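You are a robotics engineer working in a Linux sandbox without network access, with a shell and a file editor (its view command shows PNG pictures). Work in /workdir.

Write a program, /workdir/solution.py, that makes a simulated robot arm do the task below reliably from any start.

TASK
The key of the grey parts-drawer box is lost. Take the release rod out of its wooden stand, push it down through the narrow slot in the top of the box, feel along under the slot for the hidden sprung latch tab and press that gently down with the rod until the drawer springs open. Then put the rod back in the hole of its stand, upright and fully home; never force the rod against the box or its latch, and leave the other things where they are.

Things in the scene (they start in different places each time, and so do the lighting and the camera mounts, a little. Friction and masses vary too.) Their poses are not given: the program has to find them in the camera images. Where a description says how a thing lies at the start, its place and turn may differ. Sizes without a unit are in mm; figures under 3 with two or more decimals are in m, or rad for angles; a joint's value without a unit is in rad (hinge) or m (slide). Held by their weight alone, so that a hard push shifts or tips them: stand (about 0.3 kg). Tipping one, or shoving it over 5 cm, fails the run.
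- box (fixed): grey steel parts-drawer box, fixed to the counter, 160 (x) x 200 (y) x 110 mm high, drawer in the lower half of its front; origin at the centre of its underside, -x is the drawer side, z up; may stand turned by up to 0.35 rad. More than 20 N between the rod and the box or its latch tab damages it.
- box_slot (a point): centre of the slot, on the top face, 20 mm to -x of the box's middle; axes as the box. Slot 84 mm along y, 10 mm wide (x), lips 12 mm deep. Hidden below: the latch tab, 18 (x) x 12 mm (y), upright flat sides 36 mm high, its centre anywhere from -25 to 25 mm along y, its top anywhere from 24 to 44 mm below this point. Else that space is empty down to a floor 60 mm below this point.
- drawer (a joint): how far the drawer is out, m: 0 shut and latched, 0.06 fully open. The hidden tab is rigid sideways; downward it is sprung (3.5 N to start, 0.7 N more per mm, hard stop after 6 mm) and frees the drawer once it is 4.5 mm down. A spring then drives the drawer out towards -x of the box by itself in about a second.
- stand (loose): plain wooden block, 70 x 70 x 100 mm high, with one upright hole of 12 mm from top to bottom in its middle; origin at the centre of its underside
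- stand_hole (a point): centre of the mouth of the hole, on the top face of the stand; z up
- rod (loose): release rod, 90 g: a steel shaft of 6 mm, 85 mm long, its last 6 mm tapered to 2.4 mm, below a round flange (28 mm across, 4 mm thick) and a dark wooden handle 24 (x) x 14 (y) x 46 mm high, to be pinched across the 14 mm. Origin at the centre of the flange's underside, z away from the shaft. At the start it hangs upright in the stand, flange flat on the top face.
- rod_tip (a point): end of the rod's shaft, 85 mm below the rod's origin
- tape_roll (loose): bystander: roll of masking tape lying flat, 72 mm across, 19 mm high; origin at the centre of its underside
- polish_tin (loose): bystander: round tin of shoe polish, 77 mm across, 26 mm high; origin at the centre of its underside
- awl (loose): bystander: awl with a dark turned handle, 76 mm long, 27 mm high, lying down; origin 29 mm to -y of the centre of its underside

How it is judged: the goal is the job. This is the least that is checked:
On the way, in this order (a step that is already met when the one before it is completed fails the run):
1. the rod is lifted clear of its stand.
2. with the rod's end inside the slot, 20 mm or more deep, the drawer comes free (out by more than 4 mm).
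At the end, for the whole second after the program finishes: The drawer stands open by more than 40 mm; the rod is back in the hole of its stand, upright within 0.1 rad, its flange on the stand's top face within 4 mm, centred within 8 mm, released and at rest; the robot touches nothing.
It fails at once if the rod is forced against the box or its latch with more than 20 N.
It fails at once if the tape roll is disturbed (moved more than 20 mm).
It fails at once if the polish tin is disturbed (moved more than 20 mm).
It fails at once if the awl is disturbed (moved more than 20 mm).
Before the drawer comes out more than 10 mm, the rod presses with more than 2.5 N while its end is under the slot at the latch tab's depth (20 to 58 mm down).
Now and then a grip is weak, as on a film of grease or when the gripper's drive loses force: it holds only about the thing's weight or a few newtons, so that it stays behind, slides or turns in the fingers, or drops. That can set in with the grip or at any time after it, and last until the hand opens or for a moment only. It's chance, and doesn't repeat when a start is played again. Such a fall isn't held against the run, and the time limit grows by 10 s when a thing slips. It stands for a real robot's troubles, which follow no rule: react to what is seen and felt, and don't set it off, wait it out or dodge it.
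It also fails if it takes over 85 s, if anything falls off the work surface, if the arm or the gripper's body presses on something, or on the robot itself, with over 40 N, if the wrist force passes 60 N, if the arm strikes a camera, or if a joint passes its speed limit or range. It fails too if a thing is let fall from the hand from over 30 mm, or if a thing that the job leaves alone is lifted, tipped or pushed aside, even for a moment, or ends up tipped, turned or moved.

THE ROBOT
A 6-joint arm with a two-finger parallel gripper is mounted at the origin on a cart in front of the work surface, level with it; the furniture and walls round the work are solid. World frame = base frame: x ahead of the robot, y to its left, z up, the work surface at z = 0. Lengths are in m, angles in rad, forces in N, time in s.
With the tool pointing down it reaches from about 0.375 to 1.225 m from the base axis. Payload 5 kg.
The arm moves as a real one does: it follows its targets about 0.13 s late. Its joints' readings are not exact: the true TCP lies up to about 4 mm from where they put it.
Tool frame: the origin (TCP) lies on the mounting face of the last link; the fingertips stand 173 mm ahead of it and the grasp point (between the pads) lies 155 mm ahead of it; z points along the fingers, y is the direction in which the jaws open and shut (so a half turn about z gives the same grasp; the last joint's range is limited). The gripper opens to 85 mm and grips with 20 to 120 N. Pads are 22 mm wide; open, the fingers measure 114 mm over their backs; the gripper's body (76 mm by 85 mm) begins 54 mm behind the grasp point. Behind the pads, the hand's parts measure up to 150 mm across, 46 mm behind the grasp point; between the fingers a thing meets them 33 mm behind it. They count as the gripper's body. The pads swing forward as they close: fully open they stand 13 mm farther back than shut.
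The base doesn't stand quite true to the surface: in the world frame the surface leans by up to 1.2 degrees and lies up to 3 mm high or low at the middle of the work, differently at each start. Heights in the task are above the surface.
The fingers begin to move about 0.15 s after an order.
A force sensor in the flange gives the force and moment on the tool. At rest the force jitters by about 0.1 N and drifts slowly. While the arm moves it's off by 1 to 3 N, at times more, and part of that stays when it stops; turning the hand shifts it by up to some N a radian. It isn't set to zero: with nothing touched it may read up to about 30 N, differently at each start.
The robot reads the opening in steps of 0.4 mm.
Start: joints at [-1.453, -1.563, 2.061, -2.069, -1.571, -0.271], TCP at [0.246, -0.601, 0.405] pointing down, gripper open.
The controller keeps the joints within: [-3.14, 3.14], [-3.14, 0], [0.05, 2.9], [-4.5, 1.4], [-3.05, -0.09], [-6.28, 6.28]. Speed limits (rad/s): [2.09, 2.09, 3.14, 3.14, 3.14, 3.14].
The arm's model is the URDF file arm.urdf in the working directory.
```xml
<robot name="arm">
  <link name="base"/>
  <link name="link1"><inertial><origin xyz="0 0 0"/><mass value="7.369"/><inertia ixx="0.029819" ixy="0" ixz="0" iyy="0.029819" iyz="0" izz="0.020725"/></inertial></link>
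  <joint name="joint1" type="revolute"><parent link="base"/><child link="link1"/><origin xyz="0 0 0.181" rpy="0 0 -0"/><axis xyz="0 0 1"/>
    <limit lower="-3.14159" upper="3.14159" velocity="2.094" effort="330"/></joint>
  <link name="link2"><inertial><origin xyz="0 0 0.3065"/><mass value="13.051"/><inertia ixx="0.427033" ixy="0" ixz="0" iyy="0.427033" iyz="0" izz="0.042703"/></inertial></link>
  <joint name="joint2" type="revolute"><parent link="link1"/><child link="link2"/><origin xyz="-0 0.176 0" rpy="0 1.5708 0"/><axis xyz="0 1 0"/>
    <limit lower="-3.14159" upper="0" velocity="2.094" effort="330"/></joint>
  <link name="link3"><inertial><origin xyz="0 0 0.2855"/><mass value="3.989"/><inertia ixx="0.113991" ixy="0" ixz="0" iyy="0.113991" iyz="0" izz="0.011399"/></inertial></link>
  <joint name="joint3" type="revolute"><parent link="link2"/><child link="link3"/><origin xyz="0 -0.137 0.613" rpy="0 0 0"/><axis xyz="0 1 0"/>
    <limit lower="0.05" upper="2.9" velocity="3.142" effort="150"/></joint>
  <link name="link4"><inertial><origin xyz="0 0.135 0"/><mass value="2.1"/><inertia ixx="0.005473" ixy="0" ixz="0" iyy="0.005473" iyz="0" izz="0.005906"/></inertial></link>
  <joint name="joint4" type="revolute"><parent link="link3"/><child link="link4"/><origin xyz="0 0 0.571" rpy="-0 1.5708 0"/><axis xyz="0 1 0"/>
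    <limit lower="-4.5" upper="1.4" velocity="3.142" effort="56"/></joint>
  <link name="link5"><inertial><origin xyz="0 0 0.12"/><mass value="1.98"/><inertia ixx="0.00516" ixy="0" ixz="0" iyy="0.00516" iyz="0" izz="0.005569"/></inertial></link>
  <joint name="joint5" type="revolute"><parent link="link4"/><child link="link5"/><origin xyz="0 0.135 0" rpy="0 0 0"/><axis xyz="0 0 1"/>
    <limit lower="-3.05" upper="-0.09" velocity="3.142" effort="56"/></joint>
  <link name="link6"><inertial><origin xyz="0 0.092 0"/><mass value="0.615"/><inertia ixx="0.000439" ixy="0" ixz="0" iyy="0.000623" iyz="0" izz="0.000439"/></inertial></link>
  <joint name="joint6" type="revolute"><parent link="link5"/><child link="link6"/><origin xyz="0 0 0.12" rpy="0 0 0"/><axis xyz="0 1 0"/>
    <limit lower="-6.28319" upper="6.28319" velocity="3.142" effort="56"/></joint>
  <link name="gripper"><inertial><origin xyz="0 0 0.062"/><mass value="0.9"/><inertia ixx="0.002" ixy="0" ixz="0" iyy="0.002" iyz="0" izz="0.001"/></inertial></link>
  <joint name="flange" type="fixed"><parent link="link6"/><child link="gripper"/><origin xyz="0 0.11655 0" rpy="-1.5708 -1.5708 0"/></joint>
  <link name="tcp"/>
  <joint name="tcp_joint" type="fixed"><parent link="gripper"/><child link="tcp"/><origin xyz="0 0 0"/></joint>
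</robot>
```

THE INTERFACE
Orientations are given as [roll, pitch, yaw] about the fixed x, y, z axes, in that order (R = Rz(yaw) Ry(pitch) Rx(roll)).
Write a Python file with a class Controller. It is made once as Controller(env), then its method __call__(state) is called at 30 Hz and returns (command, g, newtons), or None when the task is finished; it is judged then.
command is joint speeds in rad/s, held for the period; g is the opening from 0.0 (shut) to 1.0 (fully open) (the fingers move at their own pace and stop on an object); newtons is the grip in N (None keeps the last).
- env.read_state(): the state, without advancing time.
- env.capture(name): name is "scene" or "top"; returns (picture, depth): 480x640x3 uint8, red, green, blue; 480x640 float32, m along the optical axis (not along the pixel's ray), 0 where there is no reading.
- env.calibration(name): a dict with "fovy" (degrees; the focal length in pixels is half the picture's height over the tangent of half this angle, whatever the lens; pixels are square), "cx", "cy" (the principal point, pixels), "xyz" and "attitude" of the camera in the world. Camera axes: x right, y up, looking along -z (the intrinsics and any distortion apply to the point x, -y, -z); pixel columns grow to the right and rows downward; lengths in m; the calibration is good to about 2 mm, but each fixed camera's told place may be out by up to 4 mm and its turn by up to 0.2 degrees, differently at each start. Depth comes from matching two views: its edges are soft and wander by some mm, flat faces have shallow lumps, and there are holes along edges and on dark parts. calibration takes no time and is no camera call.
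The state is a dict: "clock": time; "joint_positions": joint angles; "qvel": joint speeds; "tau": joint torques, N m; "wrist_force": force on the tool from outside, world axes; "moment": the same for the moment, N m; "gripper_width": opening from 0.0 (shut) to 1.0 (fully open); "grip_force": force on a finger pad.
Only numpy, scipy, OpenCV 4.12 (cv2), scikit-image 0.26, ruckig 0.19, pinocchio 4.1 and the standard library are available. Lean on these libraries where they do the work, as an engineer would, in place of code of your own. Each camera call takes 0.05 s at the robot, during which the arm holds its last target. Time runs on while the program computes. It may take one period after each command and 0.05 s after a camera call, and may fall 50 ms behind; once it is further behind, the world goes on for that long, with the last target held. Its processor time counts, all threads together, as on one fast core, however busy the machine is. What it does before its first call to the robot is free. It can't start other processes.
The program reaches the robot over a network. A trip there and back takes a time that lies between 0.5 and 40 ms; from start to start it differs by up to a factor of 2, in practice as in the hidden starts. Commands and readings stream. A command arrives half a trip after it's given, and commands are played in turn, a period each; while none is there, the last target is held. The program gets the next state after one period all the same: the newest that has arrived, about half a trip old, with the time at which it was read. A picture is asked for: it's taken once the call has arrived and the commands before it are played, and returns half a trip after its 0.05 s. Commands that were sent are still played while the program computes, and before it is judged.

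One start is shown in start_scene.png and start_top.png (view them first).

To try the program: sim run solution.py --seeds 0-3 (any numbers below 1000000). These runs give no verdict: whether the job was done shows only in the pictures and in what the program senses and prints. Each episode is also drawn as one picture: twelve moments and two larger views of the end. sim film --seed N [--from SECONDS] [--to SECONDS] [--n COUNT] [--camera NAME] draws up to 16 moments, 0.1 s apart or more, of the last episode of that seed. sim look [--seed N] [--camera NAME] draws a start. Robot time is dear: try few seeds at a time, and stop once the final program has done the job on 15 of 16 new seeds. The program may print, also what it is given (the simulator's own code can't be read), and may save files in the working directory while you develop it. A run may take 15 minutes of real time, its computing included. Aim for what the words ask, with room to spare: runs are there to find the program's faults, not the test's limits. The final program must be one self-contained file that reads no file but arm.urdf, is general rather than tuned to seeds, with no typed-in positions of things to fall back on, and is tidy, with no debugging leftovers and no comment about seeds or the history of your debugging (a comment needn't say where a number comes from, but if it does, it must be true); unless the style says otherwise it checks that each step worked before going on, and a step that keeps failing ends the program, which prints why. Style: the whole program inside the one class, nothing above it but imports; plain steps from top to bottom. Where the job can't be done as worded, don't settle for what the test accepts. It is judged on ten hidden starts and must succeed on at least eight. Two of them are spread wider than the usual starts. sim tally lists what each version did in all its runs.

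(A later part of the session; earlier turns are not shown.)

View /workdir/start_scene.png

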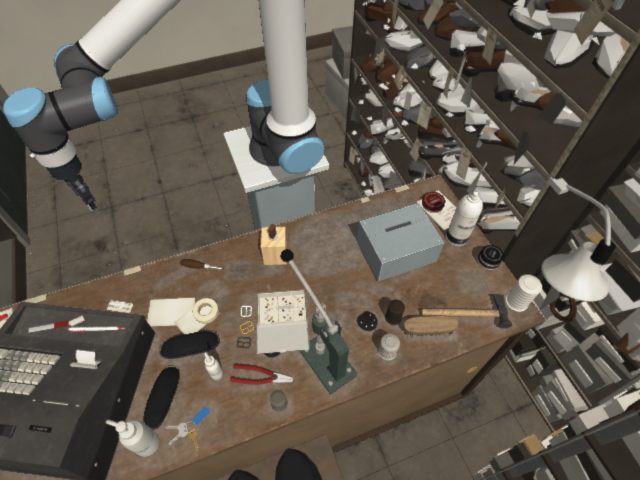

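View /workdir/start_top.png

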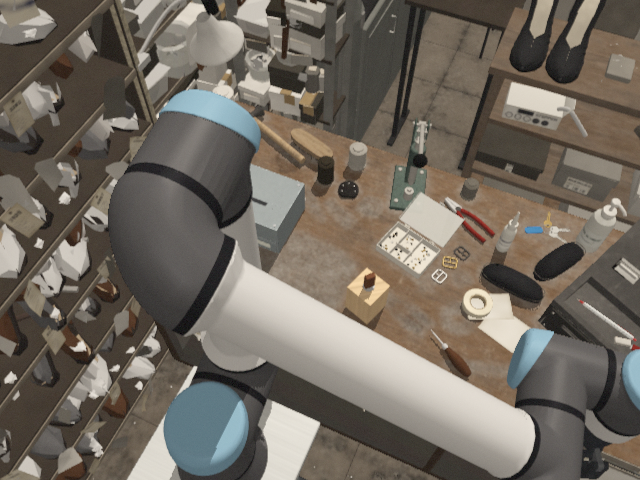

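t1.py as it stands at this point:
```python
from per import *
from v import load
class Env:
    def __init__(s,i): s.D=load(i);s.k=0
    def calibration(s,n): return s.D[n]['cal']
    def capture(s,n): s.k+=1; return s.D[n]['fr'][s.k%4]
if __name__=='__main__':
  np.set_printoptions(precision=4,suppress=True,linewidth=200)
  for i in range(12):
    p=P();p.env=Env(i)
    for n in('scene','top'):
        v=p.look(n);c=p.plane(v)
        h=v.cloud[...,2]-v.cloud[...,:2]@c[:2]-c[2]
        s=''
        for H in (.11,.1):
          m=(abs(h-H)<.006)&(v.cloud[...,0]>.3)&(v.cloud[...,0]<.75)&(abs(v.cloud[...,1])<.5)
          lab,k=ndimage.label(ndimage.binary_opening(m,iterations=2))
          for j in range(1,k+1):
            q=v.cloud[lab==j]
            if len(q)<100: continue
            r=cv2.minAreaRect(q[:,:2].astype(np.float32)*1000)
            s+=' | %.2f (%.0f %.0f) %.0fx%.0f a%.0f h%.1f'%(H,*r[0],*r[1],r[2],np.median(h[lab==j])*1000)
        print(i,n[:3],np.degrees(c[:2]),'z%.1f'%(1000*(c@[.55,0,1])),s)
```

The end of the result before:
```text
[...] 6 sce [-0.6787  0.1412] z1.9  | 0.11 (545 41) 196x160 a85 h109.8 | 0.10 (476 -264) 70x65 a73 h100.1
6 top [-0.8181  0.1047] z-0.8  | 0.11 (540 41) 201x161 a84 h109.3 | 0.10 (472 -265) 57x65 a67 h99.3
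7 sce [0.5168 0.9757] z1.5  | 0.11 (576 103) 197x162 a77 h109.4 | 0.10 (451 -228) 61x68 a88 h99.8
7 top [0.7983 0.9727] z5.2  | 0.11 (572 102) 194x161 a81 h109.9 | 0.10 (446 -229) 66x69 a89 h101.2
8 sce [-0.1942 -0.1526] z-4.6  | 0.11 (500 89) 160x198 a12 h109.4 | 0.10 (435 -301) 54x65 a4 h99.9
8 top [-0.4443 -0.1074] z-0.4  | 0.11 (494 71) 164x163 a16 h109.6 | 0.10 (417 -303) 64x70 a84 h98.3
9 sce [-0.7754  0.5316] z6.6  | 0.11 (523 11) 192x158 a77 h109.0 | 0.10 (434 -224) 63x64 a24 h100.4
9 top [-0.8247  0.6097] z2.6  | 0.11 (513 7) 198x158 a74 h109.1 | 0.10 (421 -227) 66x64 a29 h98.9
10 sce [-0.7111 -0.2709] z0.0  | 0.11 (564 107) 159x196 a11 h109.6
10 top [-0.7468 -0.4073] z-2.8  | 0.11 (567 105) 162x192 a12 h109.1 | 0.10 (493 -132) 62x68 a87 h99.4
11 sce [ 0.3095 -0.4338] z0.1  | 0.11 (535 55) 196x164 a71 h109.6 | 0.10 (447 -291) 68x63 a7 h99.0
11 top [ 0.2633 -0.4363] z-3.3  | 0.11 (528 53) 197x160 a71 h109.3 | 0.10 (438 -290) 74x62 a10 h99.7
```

```bash
cd /workdir; cat > per.py <<'E'
import cv2, numpy as np
from scipy import ndimage, optimize
from scipy.spatial.transform import Rotation
from types import SimpleNamespace
class P:
    def look(self,name,count=2):
        cal=self.env.calibration(name)
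        frames=[self.env.capture(name) for _ in range(count)]
        depths=np.array([f[1] for f in frames])
        depth=np.where((depths>0).all(0),depths.mean(0),np.nan)
        return SimpleNamespace(name=name,image=np.mean([f[0] for f in frames],0,dtype=np.float32),depth=depth,
            focal=240/np.tan(np.radians(cal['fovy'])/2),centre=np.array([cal['cx'],cal['cy']]),
            eye=np.array(cal['xyz']),axes=Rotation.from_euler('xyz',cal['attitude']).as_matrix()*[1,-1,-1])
    def cloud(self,v):
        rows,cols=np.indices(v.depth.shape)
        rays=np.dstack([(cols-v.centre[0])/v.focal,(rows-v.centre[1])/v.focal,np.ones(v.depth.shape)])
        return (rays*v.depth[...,None])@v.axes.T+v.eye
    def plane(self,v):
        p=self.cloud(v)[::3,::3].reshape(-1,3)
        p=p[(abs(p[:,2])<.03)&(p[:,0]>.3)&(np.hypot(p[:,0],p[:,1])<1.0)]
        A=np.c_[p[:,:2],np.ones(len(p))];keep=np.ones(len(p),bool)
        for tol in (.012,.008,.005,.003,.003,.003):
            c=np.linalg.lstsq(A[keep],p[keep,2],rcond=None)[0];keep=abs(A@c-p[:,2])<tol
        return c,p[keep].mean(0)
    def project(self,v,p):
        c=(p-v.eye)@v.axes
        return v.centre+v.focal*c[...,:2]/c[...,2:]
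    def sample(self,v,img,p):
        uv=self.project(v,p)
        return ndimage.map_coordinates(img,[uv[...,1],uv[...,0]],order=1,mode='nearest')
    def rz(self,a): return Rotation.from_euler('z',a).as_matrix()
    def survey(self):
        views=[self.look(n) for n in('scene','top')]
        planes=[self.plane(v) for v in views]
        slope=np.mean([c[:2] for c,_ in planes],0)
        mid=np.array([.55,0]);z=.4*np.mean([c@[*mid,1] for c,_ in planes])
        n=np.array([*-slope,1]);n/=np.linalg.norm(n)
        R=Rotation.align_vectors([n],[[0,0,1]])[0].as_matrix();o=np.array([0,0,z-slope@mid])
        for v,(c,m) in zip(views,planes):
            v.eye=(v.eye-o)@R;v.axes=R.T@v.axes
            v.depth*=v.eye[2]/(v.eye[2]-((m-o)@R)[2])
            v.cloud=self.cloud(v)
            v.grey=v.image.mean(2)
        self.views=views
    def patches(self,v,H):
        c=v.cloud
        m=(abs(c[...,2]-H)<.007)&(c[...,0]>.25)&(np.hypot(c[...,0],c[...,1])<.95)
        lab,k=ndimage.label(ndimage.binary_opening(m))
        for j,s in enumerate(ndimage.find_objects(lab),1):
            q=c[s][lab[s]==j]
            if len(q)>40:
                (x,y),size,a=cv2.minAreaRect(q[:,:2].astype(np.float32)*1000)
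                yield np.array([x/1000,y/1000,H]),np.sort(size)/1000,np.radians(a),q
    def outline(self,v,centre,yaw,size,gap):
        "brightness inside minus outside along a level rectangle's edges"
        t=np.linspace(-.45,.45,24)
        def ring(g):
            return np.concatenate([np.c_[t*size[0],np.full(24,s*(size[1]/2+g)),0*t] for s in(-1,1)]+[np.c_[np.full(24,s*(size[0]/2+g)),t*size[1],0*t] for s in(-1,1)])
        rings=np.array([ring(-gap),ring(gap)])
        def contrast(x):
            a,b=self.sample(v,v.grey,rings@self.rz(x[2]/30).T+[x[0]/1000,x[1]/1000,centre[2]])
            return a-b
        return contrast
    def fit_rect(self,v,centre,yaw,size,sign,reach):
        contrast=self.outline(v,centre,yaw,size,.0025)
        cost=lambda x:-np.mean(np.tanh(sign*contrast(x)/80))
        x0=np.array([centre[0]*1000,centre[1]*1000,yaw*30])
        best=min((optimize.minimize(cost,x0+d,method='Nelder-Mead',options=dict(initial_simplex=x0+d+np.vstack([np.zeros(3),3*np.eye(3)]),xatol=.1,fatol=1e-3)) for d in reach),key=lambda r:r.fun)
        x=best.x
        return np.array([x[0]/1000,x[1]/1000,centre[2]]),x[2]/30,np.mean(sign*contrast(x)>12)
    def find_slot(self,v):
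        for centre,size,_,q in self.patches(v,.11):
            if not(.09<size[0]<.19 and .14<size[1]<.24): continue
            g=np.arange(-.13,.13,.001);grid=centre+np.stack([*np.meshgrid(g,g,indexing='ij'),np.zeros((len(g),)*2)],-1)
            grey=self.sample(v,v.grey,grid);h=self.sample(v,np.nan_to_num(v.cloud[...,2],nan=.11),grid)
            lid=ndimage.binary_fill_holes(abs(h-.11)<.008)
            dark=lid&(grey<.7*np.median(grey[lid]))
            lab,k=ndimage.label(dark)
            for j in range(1,k+1):
                (x,y),(a,b),ang=cv2.minAreaRect(grid[lab==j][:,:2].astype(np.float32)*1000)
                if 76<max(a,b)<92 and 5<min(a,b)<16:
                    yaw=(np.radians(ang+(90 if a>b else 0))+np.pi/2)%np.pi-np.pi/2
                    r=self.fit_rect(v,np.array([x/1000,y/1000,.11]),yaw,(.01,.084),-1,np.zeros((1,3)))
                    if r[2]>.8: return r
    def find_stand(self,v):
        found=[]
        for centre,size,yaw,q in self.patches(v,.1):
            if not(.025<size[0]<.09 and .045<size[1]<.1): continue
            near=v.cloud[np.hypot(*np.moveaxis(v.cloud[...,:2]-centre[:2],-1,0))<.03]
            knob=near[(near[:,2]>.13)&(near[:,2]<.16)]
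            if len(knob)<8: continue
            c=np.r_[np.median(knob[:,:2],0),.1]
            r=self.fit_rect(v,c,yaw,(.07,.07),1,[[0,0,a] for a in(-15,0,15)])
            found.append(r)
        return max(found,key=lambda r:r[2],default=None)
    def handle_misfit(self,v,base,yaws,debug=False):
        K=6;S=40
        corner=np.round(self.project(v,base+[0,0,.022])).astype(int)-S//2
        win=np.s_[corner[1]:corner[1]+S,corner[0]:corner[0]+S]
        def paint(canvas,pts,val):
            uv=(self.project(v,pts)-corner+.5)*K-.5
            cv2.fillConvexPoly(canvas,np.round(uv*16).astype(np.int32),val,shift=4)
        def shrink(m): return cv2.GaussianBlur(cv2.resize(m.astype(np.float32),(S,S),interpolation=cv2.INTER_AREA),(0,0),.6)
        a=np.linspace(0,2*np.pi,20);circle=np.c_[np.cos(a),np.sin(a),0*a]
        sq=np.array([[1,1,0],[-1,1,0],[-1,-1,0],[1,-1,0]])
        ground=np.zeros((S*K,S*K),np.uint8)
        paint(ground,base+sq*.035@self.rz(v.stand[1]).T,1);paint(ground,base+circle*.014+[0,0,.004],2)
        zone=np.zeros_like(ground)
        paint(zone,base+circle*.018+[0,0,.05],1);paint(zone,base+circle*.018+[0,0,.027],1);paint(zone,base+circle*.016+[0,0,.012],1)
        use=(shrink(zone)>.5)&~ndimage.binary_dilation(v.cloud[win][...,2]>base[2]+.08,iterations=2)
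        y=np.sqrt(v.image[win][use]);out=[]
        for yaw in yaws:
            c=ground.copy();low=base+sq*[.012,.007,0]@self.rz(yaw).T+[0,0,.004];high=low+[0,0,.046]
            for i in range(4):
                if ((low[i]+low[i-1])/2-base)[:2]@(v.eye-base)[:2]>0: paint(c,np.array([low[i],low[i-1],high[i-1],high[i]]),3+i%2)
            paint(c,high,5)
            A=np.stack([shrink(c==k)[use] for k in range(6)],1)
            out.append(np.sum((A@np.linalg.lstsq(A,y,rcond=1e-3)[0]-y)**2))
        if debug: return c,v.image[win]
        return np.array(out)
E
cat > t2.py <<'E'
from t1 import *
import time
np.set_printoptions(precision=1,suppress=True,linewidth=200)
T=[]
for i in range(12):
    p=P();p.env=Env(i);t=time.process_time();p.survey();col=[]
    for v in p.views:
        s=p.find_slot(v);v.stand=k=p.find_stand(v)
        f=lambda r: '-'*30 if r is None else '%s a%6.1f q%.2f'%(r[0][:2]*1000,np.degrees(r[1]),r[2])
        y=None
        if k:
            yaws=np.radians(np.arange(0,180,5));m=p.handle_misfit(v,k[0],yaws);y=(5*m.argmin(),round(m.max()/m.min(),2))
            c,im=p.handle_misfit(v,k[0],[yaws[m.argmin()]],True)
            im=cv2.resize(im[:,:,::-1].astype(np.uint8),None,fx=6,fy=6,interpolation=cv2.INTER_CUBIC).copy()
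            im[cv2.Canny(c*50,20,40)>0]=(0,255,0);col.append(im)
        else: col.append(np.zeros((240,240,3),np.uint8))
        print(i,v.name[:3],f(s),'|',f(k),y,'%.2f'%(time.process_time()-t))
    T.append(np.vstack(col))
cv2.imwrite('pics/z.png',np.vstack([np.hstack(T[:6]),np.hstack(T[6:])]))
E
OMP_NUM_THREADS=1 python t2.py
```

View /workdir/pics/z.png

```text
0 sce [549.9 184.1] a -19.2 q1.00 | [488.3 -77.8] a  24.0 q0.92 (np.int64(165), np.float32(4.71)) 0.14
0 top [560.1 176.3] a -20.2 q1.00 | [498.8 -84.6] a  25.4 q0.95 (np.int64(5), np.float32(4.97)) 0.20
1 sce [480.3 126.6] a   3.7 q1.00 | [ 444.3 -178.7] a  68.2 q0.96 (np.int64(170), np.float32(13.28)) 0.13
1 top ------------------------------ | [ 440.3 -179.1] a  67.6 q1.00 (np.int64(170), np.float32(3.74)) 0.18
2 sce [466.8 183.1] a -16.3 q1.00 | [ 396.1 -148. ] a   8.6 q0.94 (np.int64(0), np.float32(5.53)) 0.10
2 top ------------------------------ | ------------------------------ None 0.13
3 sce [445.1 173.5] a  17.8 q1.00 | [ 410.7 -201.5] a  62.9 q0.96 (np.int64(175), np.float32(6.14)) 0.10
3 top ------------------------------ | [ 403.5 -198. ] a  62.9 q1.00 (np.int64(175), np.float32(4.86)) 0.15
4 sce [514.4 220.1] a -16.3 q1.00 | [ 451.9 -131.6] a  92.6 q0.94 (np.int64(5), np.float32(6.46)) 0.10
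4 top ------------------------------ | [ 454.  -130.7] a   2.3 q0.95 (np.int64(15), np.float32(9.85)) 0.15
5 sce [554.4  82.7] a  -8.5 q1.00 | [ 469.3 -319.3] a  28.5 q0.93 (np.int64(35), np.float32(3.91)) 0.12
5 top [551.3  82.5] a  -8.5 q1.00 | [ 464.9 -317.4] a  28.9 q0.96 (np.int64(60), np.float32(3.96)) 0.18
6 sce [520.3  44.6] a  -4.6 q1.00 | [ 472.2 -262.9] a  68.5 q0.95 (np.int64(0), np.float32(16.88)) 0.10
6 top [522.   45.4] a  -4.4 q1.00 | [ 473.9 -262.4] a  68.5 q0.95 (np.int64(5), np.float32(13.01)) 0.15
7 sce [556.4 110.8] a -11.2 q1.00 | [ 448.4 -226.1] a  88.3 q0.97 (np.int64(175), np.float32(10.27)) 0.09
7 top [559.8 111.5] a -11.1 q1.00 | [ 452.4 -226.8] a  -1.7 q0.95 (np.int64(0), np.float32(8.65)) 0.15
8 sce [480.   85.4] a  10.7 q1.00 | [ 425.2 -300.8] a  -1.1 q0.96 (np.int64(170), np.float32(6.04)) 0.12
8 top [473.9  85.3] a  11.0 q1.00 | [ 418.1 -301.9] a  88.8 q0.95 (np.int64(170), np.float32(4.41)) 0.18
9 sce [496.2  19.5] a -14.2 q1.00 | [ 423.2 -220.8] a  26.1 q0.94 (np.int64(25), np.float32(5.51)) 0.10
9 top [495.5  14.5] a -14.4 q1.00 | [ 422.6 -224.8] a  26.0 q0.95 (np.int64(30), np.float32(3.92)) 0.16
10 sce [540.3 105.5] a  11.5 q1.00 | ------------------------------ None 0.07
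10 top [547.5 102. ] a  11.0 q1.00 | [ 493.2 -132. ] a  86.5 q0.95 (np.int64(15), np.float32(11.34)) 0.13
11 sce [516.1  60.3] a -19.1 q1.00 | [ 443.7 -292.6] a   6.8 q0.95 (np.int64(175), np.float32(3.68)) 0.12
11 top [512.7  60.3] a -19.0 q1.00 | [ 439.7 -291.2] a   6.8 q0.95 (np.int64(0), np.float32(7.44)) 0.18
```

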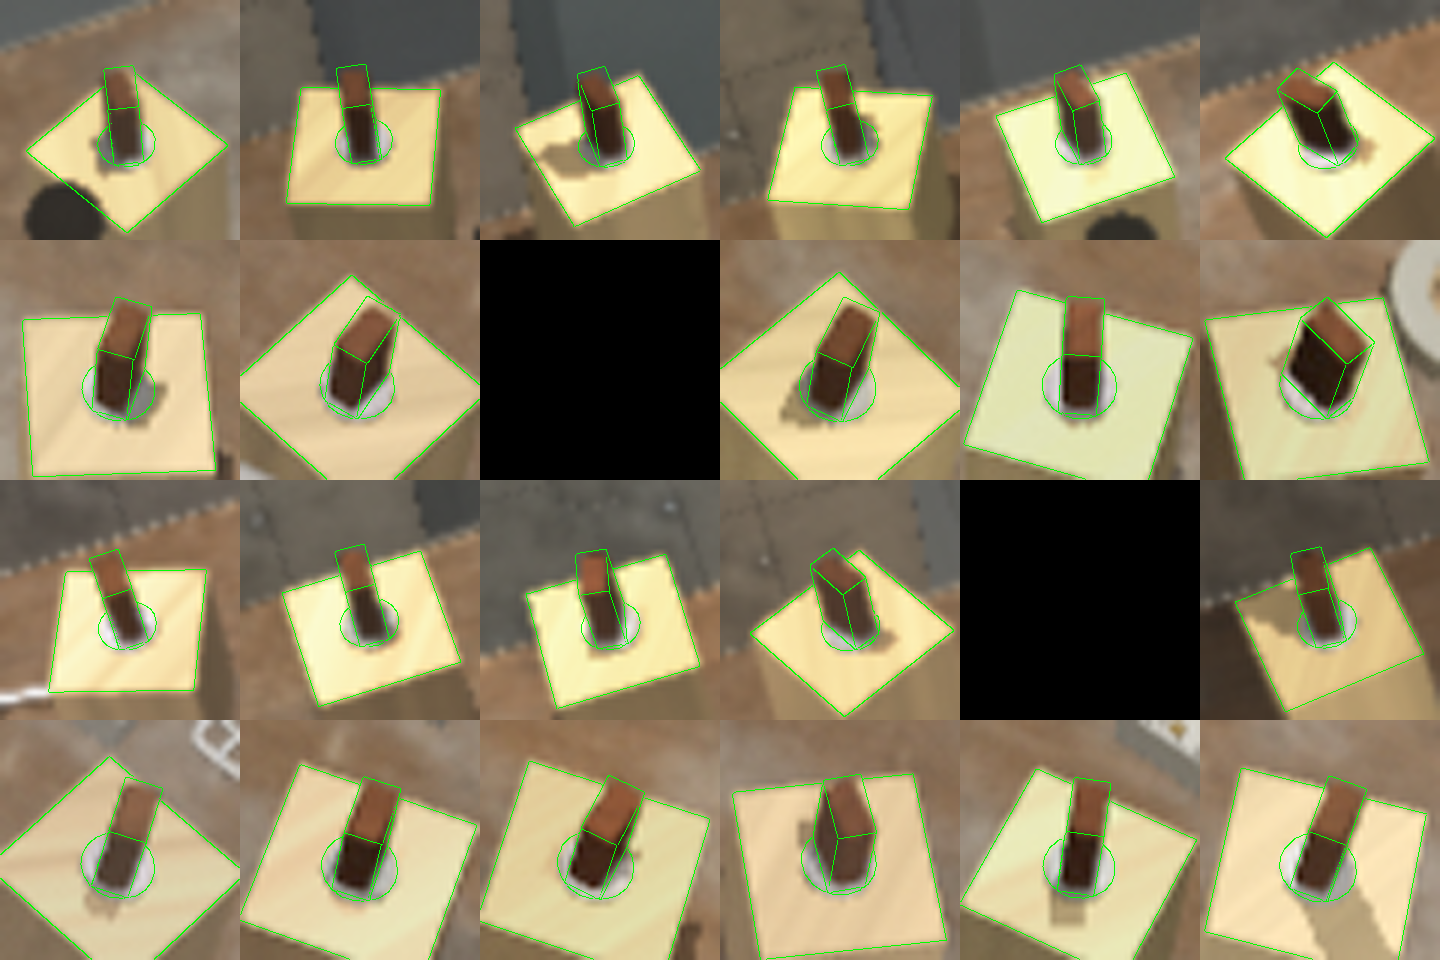

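```bash
cd /workdir; cat > e1.py <<'E'
import pickle, pinocchio as pin, ruckig
E
cat per.py >> e1.py; sed -i 's/        self.views=views/        self.views=views; self.bench=pin.SE3(R,o)/' e1.py; cat >> e1.py <<'E'
class Controller(P):
    def __init__(s,env):
        s.env=env;s.model=pin.buildModelFromUrdf('arm.urdf');s.data=s.model.createData();s.fid=s.model.getFrameId('tcp')
        s.g=1.;s.N=60.;s.job=s.run();s.log=[];s.tag='';s.pics=[];s.goal=None
    def __call__(s,st):
        s.st=st
        try: v=next(s.job)
        except StopIteration:
            pickle.dump((s.log,s.pics,s.views),open('/workdir/d/e1.pkl','wb'));return None
        s.log.append((s.tag,st,s.goal.translation.copy(),s.fk(st['joint_positions']).translation.copy()))
        return v,s.g,s.N
    def fk(s,q):
        pin.framesForwardKinematics(s.model,s.data,q);return s.bench.inverse()*s.data.oMf[s.fid]
    def step(s,T):
        q=s.q.copy()
        for _ in range(3):
            e=pin.log6(s.fk(q).inverse()*T).vector
            q+=np.linalg.solve(pin.computeFrameJacobian(s.model,s.data,q,s.fid),e)
        v=(q-s.q)*30;s.q=q;s.goal=T
        yield v
    def wait(s,t):
        for _ in range(round(t*30)): yield from s.step(s.goal)
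    def move(s,p,R=None,speed=.35,acc=.8):
        A=s.goal;R=A.rotation if R is None else R
        w=pin.log3(A.rotation.T@R);L=max(np.linalg.norm(p-A.translation),.25*np.linalg.norm(w),1e-5)
        i=ruckig.InputParameter(1);i.target_position=[L];i.max_velocity=[speed];i.max_acceleration=[acc];i.max_jerk=[5.]
        tr=ruckig.Trajectory(1);ruckig.Ruckig(1).calculate(i,tr)
        for k in range(1,int(tr.duration*30)+2):
            u=tr.at_time(min(k/30,tr.duration))[0][0]/L
            yield from s.step(pin.SE3(A.rotation@pin.exp3(u*w),A.translation+u*(p-A.translation)))
    def snap(s,tag):
        vs=[s.look(n,1) for n in('scene','top')]
        s.pics.append((tag,vs,s.fk(s.st['joint_positions']).homogeneous))
    def touch(s,d,dist,speed,F):
        yield from s.wait(.3);f0=s.st['wrist_force']
        for k in range(int(dist/speed*30)):
            yield from s.step(pin.SE3(s.goal.rotation,s.goal.translation+np.array(d)*speed/30))
            if np.linalg.norm(s.st['wrist_force']-f0)>F: return True
    def run(s):
        s.survey();s.q=s.st['joint_positions'].copy();s.goal=s.fk(s.q)
        for v in s.views: v.slot=s.find_slot(v);v.stand=s.find_stand(v)
        hole=np.mean([v.stand[0] for v in s.views],0);slot=np.mean([v.slot[0] for v in s.views],0);sy=s.views[0].slot[1]
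        yaws=np.radians(np.arange(-90,90,5));yaw=yaws[sum(s.handle_misfit(v,v.stand[0],yaws) for v in s.views).argmin()]
        print(s.goal,hole,slot,yaw)
        y0=np.arctan2(s.goal.rotation[1,0],s.goal.rotation[0,0]);flip=np.pi*round((y0-yaw)/np.pi)
        D=lambda a:s.rz(a+flip)@np.diag([1.,-1,-1])
        Z=np.array([0,0,1.]);s.g=0
        s.tag='go';yield from s.move(hole+Z*(.173+.08),D(yaw));yield from s.wait(.4);s.snap('closed')
        s.g=.55;yield from s.wait(.7);s.snap('open')
        s.tag='down';yield from s.move(hole+Z*.185,speed=.1);yield from s.wait(.4)
        s.tag='close';s.g=0;yield from s.wait(1.2);s.snap('grip')
        s.tag='lift';yield from s.move(hole+Z*(.185+.12),speed=.15);yield from s.wait(.4);s.snap('lift')
        s.tag='carry';yield from s.move(slot+Z*(.185+.11)+[.015,0,0],D(sy));yield from s.wait(.4);s.snap('slot')
        yield from s.move(slot+Z*(.185+.095)+[.015,0,0])
        s.tag='touch';yield from s.touch(-Z,.02,.005,3);s.tag='hold';yield from s.wait(.6)
        s.tag='up';yield from s.move(s.goal.translation+Z*.005);yield from s.move(s.goal.translation-[.015,0,0])
        s.tag='in';r=yield from s.touch(-Z,.022,.008,3.5);yield from s.wait(.3)
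        if not r:
            for d in ([1,0,0],[-1,0,0],[0,1,0]):
                p=s.goal.translation.copy()
                s.tag='side%s'%d;yield from s.touch(s.rz(sy)@d,.05,.004 if d[0] else .01,3);s.tag='hold';yield from s.wait(.5)
                s.tag='back';yield from s.move(p,speed=.03)
        s.tag='out';yield from s.move(s.goal.translation+Z*.04);yield from s.wait(.4)
E
sim run e1.py --seeds 5; cat > pl.py <<'E'
import pickle,sys,numpy as np,cv2
def plot(log,t0=0,t1=99,out='pics/pl.png'):
    L=[l for l in log if t0<=l[1]['clock']<=t1]
    t=np.array([l[1]['clock'] for l in L]);F=np.array([l[1]['wrist_force'] for l in L]);M=np.array([l[1]['moment'] for l in L])
    G=np.array([l[2] for l in L]);X=np.array([l[3] for l in L])
    ser=[('F',F-F[0]),('M/.27',(M-M[0])/.27),('pos mm',(X-np.median(X,0))*1000),('goal-pos mm',np.clip((G-X)*1000,-4,4)),('grip N, w mm',np.array([[l[1]['grip_force'],l[1]['gripper_width']*85] for l in L]))]
    W,H=1800,230;im=np.full((H*len(ser)+40,W,3),255,np.uint8);x=(50+(t-t[0])/(t[-1]-t[0])*(W-60)).astype(int)
    for k,(n,S) in enumerate(ser):
        lo,hi=S.min(),S.max()+1e-6;y=lambda s:(k*H+H-10-(s-lo)/(hi-lo)*(H-20))
        st=10**np.floor(np.log10((hi-lo)/2.5));st*=1 if (hi-lo)/st<11 else 2
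        for g in np.arange(np.ceil(lo/st)*st,hi,st): cv2.line(im,(50,int(y(g))),(W,int(y(g))),(225,)*3);cv2.putText(im,'%.3g'%g,(5,int(y(g))),0,.4,0)
        for j in range(S.shape[1]): cv2.polylines(im,[np.c_[x,y(S[:,j])].astype(np.int32)],False,[(0,0,255),(0,160,0),(255,0,0)][j],1,16)
        cv2.putText(im,n,(60,k*H+20),0,.6,0)
    c=0
    for i in range(len(L)):
        if i==0 or L[i][0]!=L[i-1][0]: c+=1;cv2.line(im,(x[i],0),(x[i],H*len(ser)),(180,)*3);cv2.putText(im,'%s %.1f'%(L[i][0],t[i]),(x[i],H*len(ser)+10+c%3*12),0,.38,0)
    cv2.imwrite(out,im)
if __name__=='__main__':
    plot(pickle.load(open(sys.argv[1],'rb'))[0],*map(float,sys.argv[2:]))
E
python pl.py d/e1.pkl
python - <<'E'
import pickle,cv2,numpy as np
from per import P
log,pics,views=pickle.load(open('d/e1.pkl','rb'));rows=[]
for k in (0,1):
  r=[]
  for tag,vs,T in pics:
    u,v=P().project(views[k],T[:3,3]-[0,0,.17]).astype(int)
    im=cv2.resize(np.pad(vs[k].image,((99,99),(99,99),(0,0)))[v+39:v+159,u+59:u+139,::-1],None,fx=4.5,fy=4.5,interpolation=2)
    r.append(im)
  rows.append(np.hstack(r))
cv2.imwrite('pics/z.png',np.vstack(rows))
E
```

View /workdir/pics/pl.png

View /workdir/pics/z.png

```text
seed 5: stopped at 16.95 s: the program stopped with an error, or used up its computing time (16.95 s, 0.17 s of it while the program computed)
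  peaks (forces smoothed over 0.04 s; joint_speed as a share of its limit): {'wrist_N': 10.15, 'joint_speed': 0.57}
  printed:
    Traceback (most recent call last):
      File "/workdir/e1.py", line 128, in __call__
        try: v=next(s.job)
               ~~~~^^^^^^^
    StopIteration
    
    During handling of the above exception, another exception occurred:
    
    Traceback (most recent call last):
      File "/workdir/e1.py", line 130, in __call__
        pickle.dump((s.log,s.pics,s.views),open('/workdir/d/e1.pkl','wb'));return None
        ~~~~~~~~~~~^^^^^^^^^^^^^^^^^^^^^^^^^^^^^^^^^^^^^^^^^^^^^^^^^^^^^^^
    OSError: [Errno 27] File too large
      R =
      0.379079  -0.925363 0.00155725
     -0.925222   -0.37905  -0.016877
     0.0162077 0.00495693  -0.999856
      p =  0.245766 -0.594613  0.415339
     [ 0.46711026 -0.31837454  0.1       ] [0.55293344 0.0825642  0.11      ] 0.6981317007977318
seed 5 drawn, picture: /workdir/pics/film_13_5.png
1 run
Traceback (most recent call last):
  File "/workdir/pl.py", line 19, in <module>
    plot(pickle.load(open(sys.argv[1],'rb'))[0],*map(float,sys.argv[2:]))
         ~~~~~~~~~~~^^^^^^^^^^^^^^^^^^^^^^^^
_pickle.UnpicklingError: pickle data was truncated
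Traceback (most recent call last):
  File "<stdin>", line 3, in <module>
_pickle.UnpicklingError: pickle data was truncated
```

```text
The path /workdir/pics/pl.png does not exist. Please provide a valid path.
```

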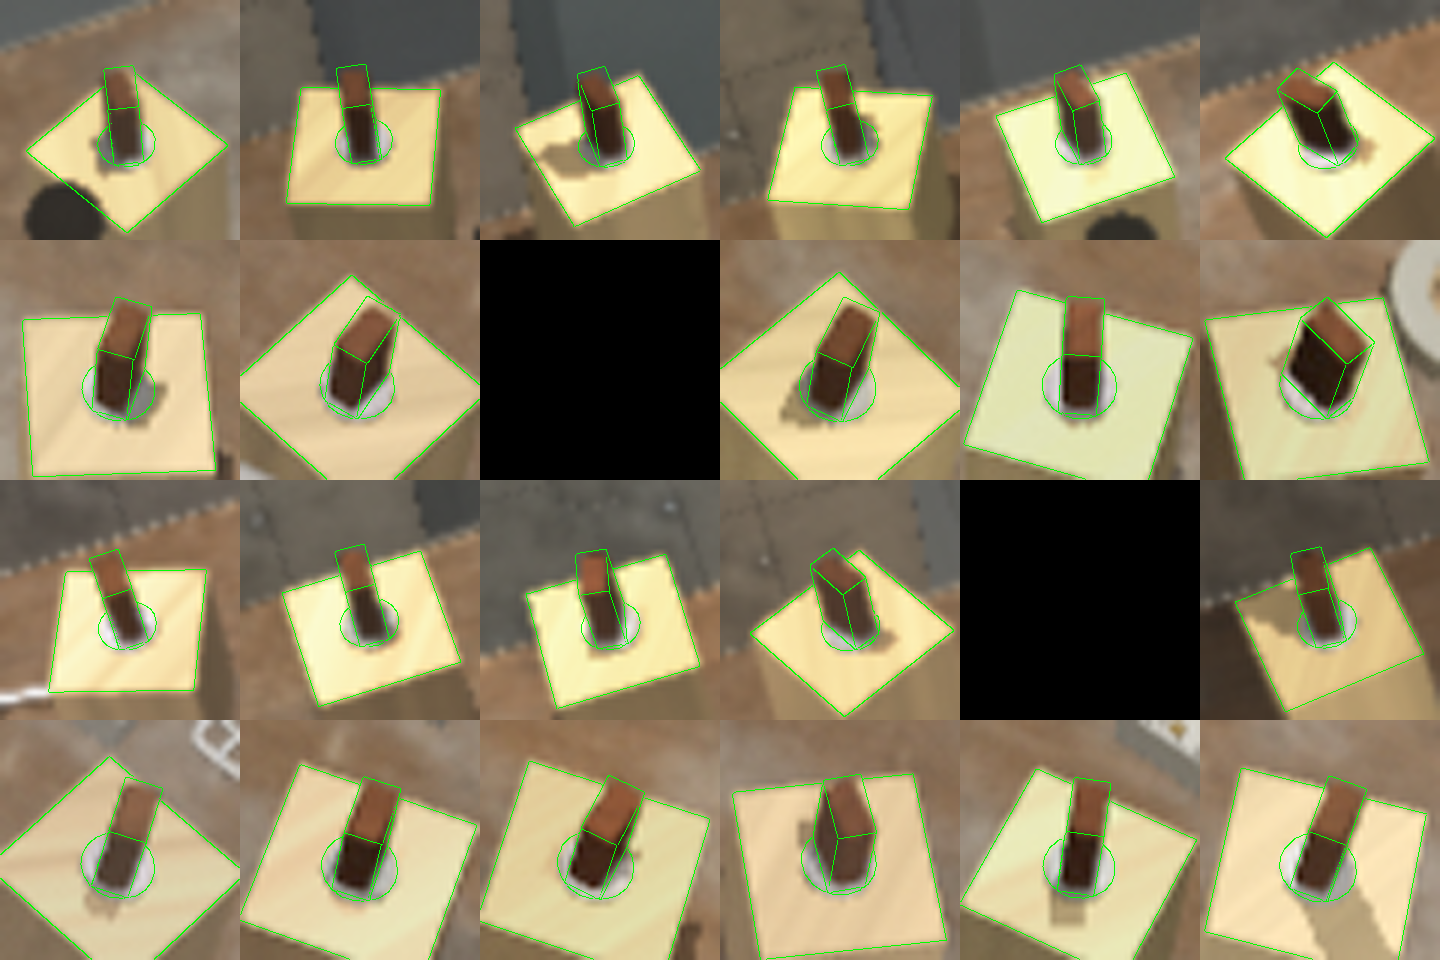

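```bash
cd /workdir; ls -la d/e1.pkl; python - <<'E'
s=open('e1.py').read()
s=s.replace("            pickle.dump(","            for v in s.views: del v.cloud,v.grey;v.image=v.image.astype(np.uint8)\n            pickle.dump(")
s=s.replace("        s.pics.append(","        for v in vs: v.image=v.image.astype(np.uint8);v.depth=v.depth.astype(np.float16)\n        s.pics.append(")
open('e1.py','w').write(s)
E
sim run e1.py --seeds 5; python pl.py d/e1.pkl
python - <<'E'
import pickle,cv2,numpy as np
from per import P
log,pics,views=pickle.load(open('d/e1.pkl','rb'));rows=[]
for k in (0,1):
  r=[]
  for tag,vs,T in pics:
    u,v=P().project(views[k],T[:3,3]-[0,0,.17]).astype(int)
    im=cv2.resize(np.pad(vs[k].image,((99,99),(99,99),(0,0)))[v+39:v+159,u+59:u+139,::-1],None,fx=4.5,fy=4.5,interpolation=2)
    r.append(im)
  rows.append(np.hstack(r))
cv2.imwrite('pics/z.png',np.vstack(rows))
E
```

View /workdir/pics/pl.png

View /workdir/pics/z.png

```text
-rw-r--r-- 1 agent agent 67108864 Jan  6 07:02 d/e1.pkl
seed 5: ran (18.23 s, 0.13 s of it while the program computed)
  peaks (forces smoothed over 0.04 s; joint_speed as a share of its limit): {'wrist_N': 10.28, 'joint_speed': 0.57}
  printed:
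      R =
      0.379079  -0.925363 0.00155725
     -0.925222   -0.37905  -0.016877
     0.0162077 0.00495693  -0.999856
      p =  0.245766 -0.594613  0.415339
     [ 0.46711026 -0.31837454  0.1       ] [0.55293344 0.0825642  0.11      ] 0.6981317007977318
seed 5 drawn, picture: /workdir/pics/film_14_5.png
1 run
```

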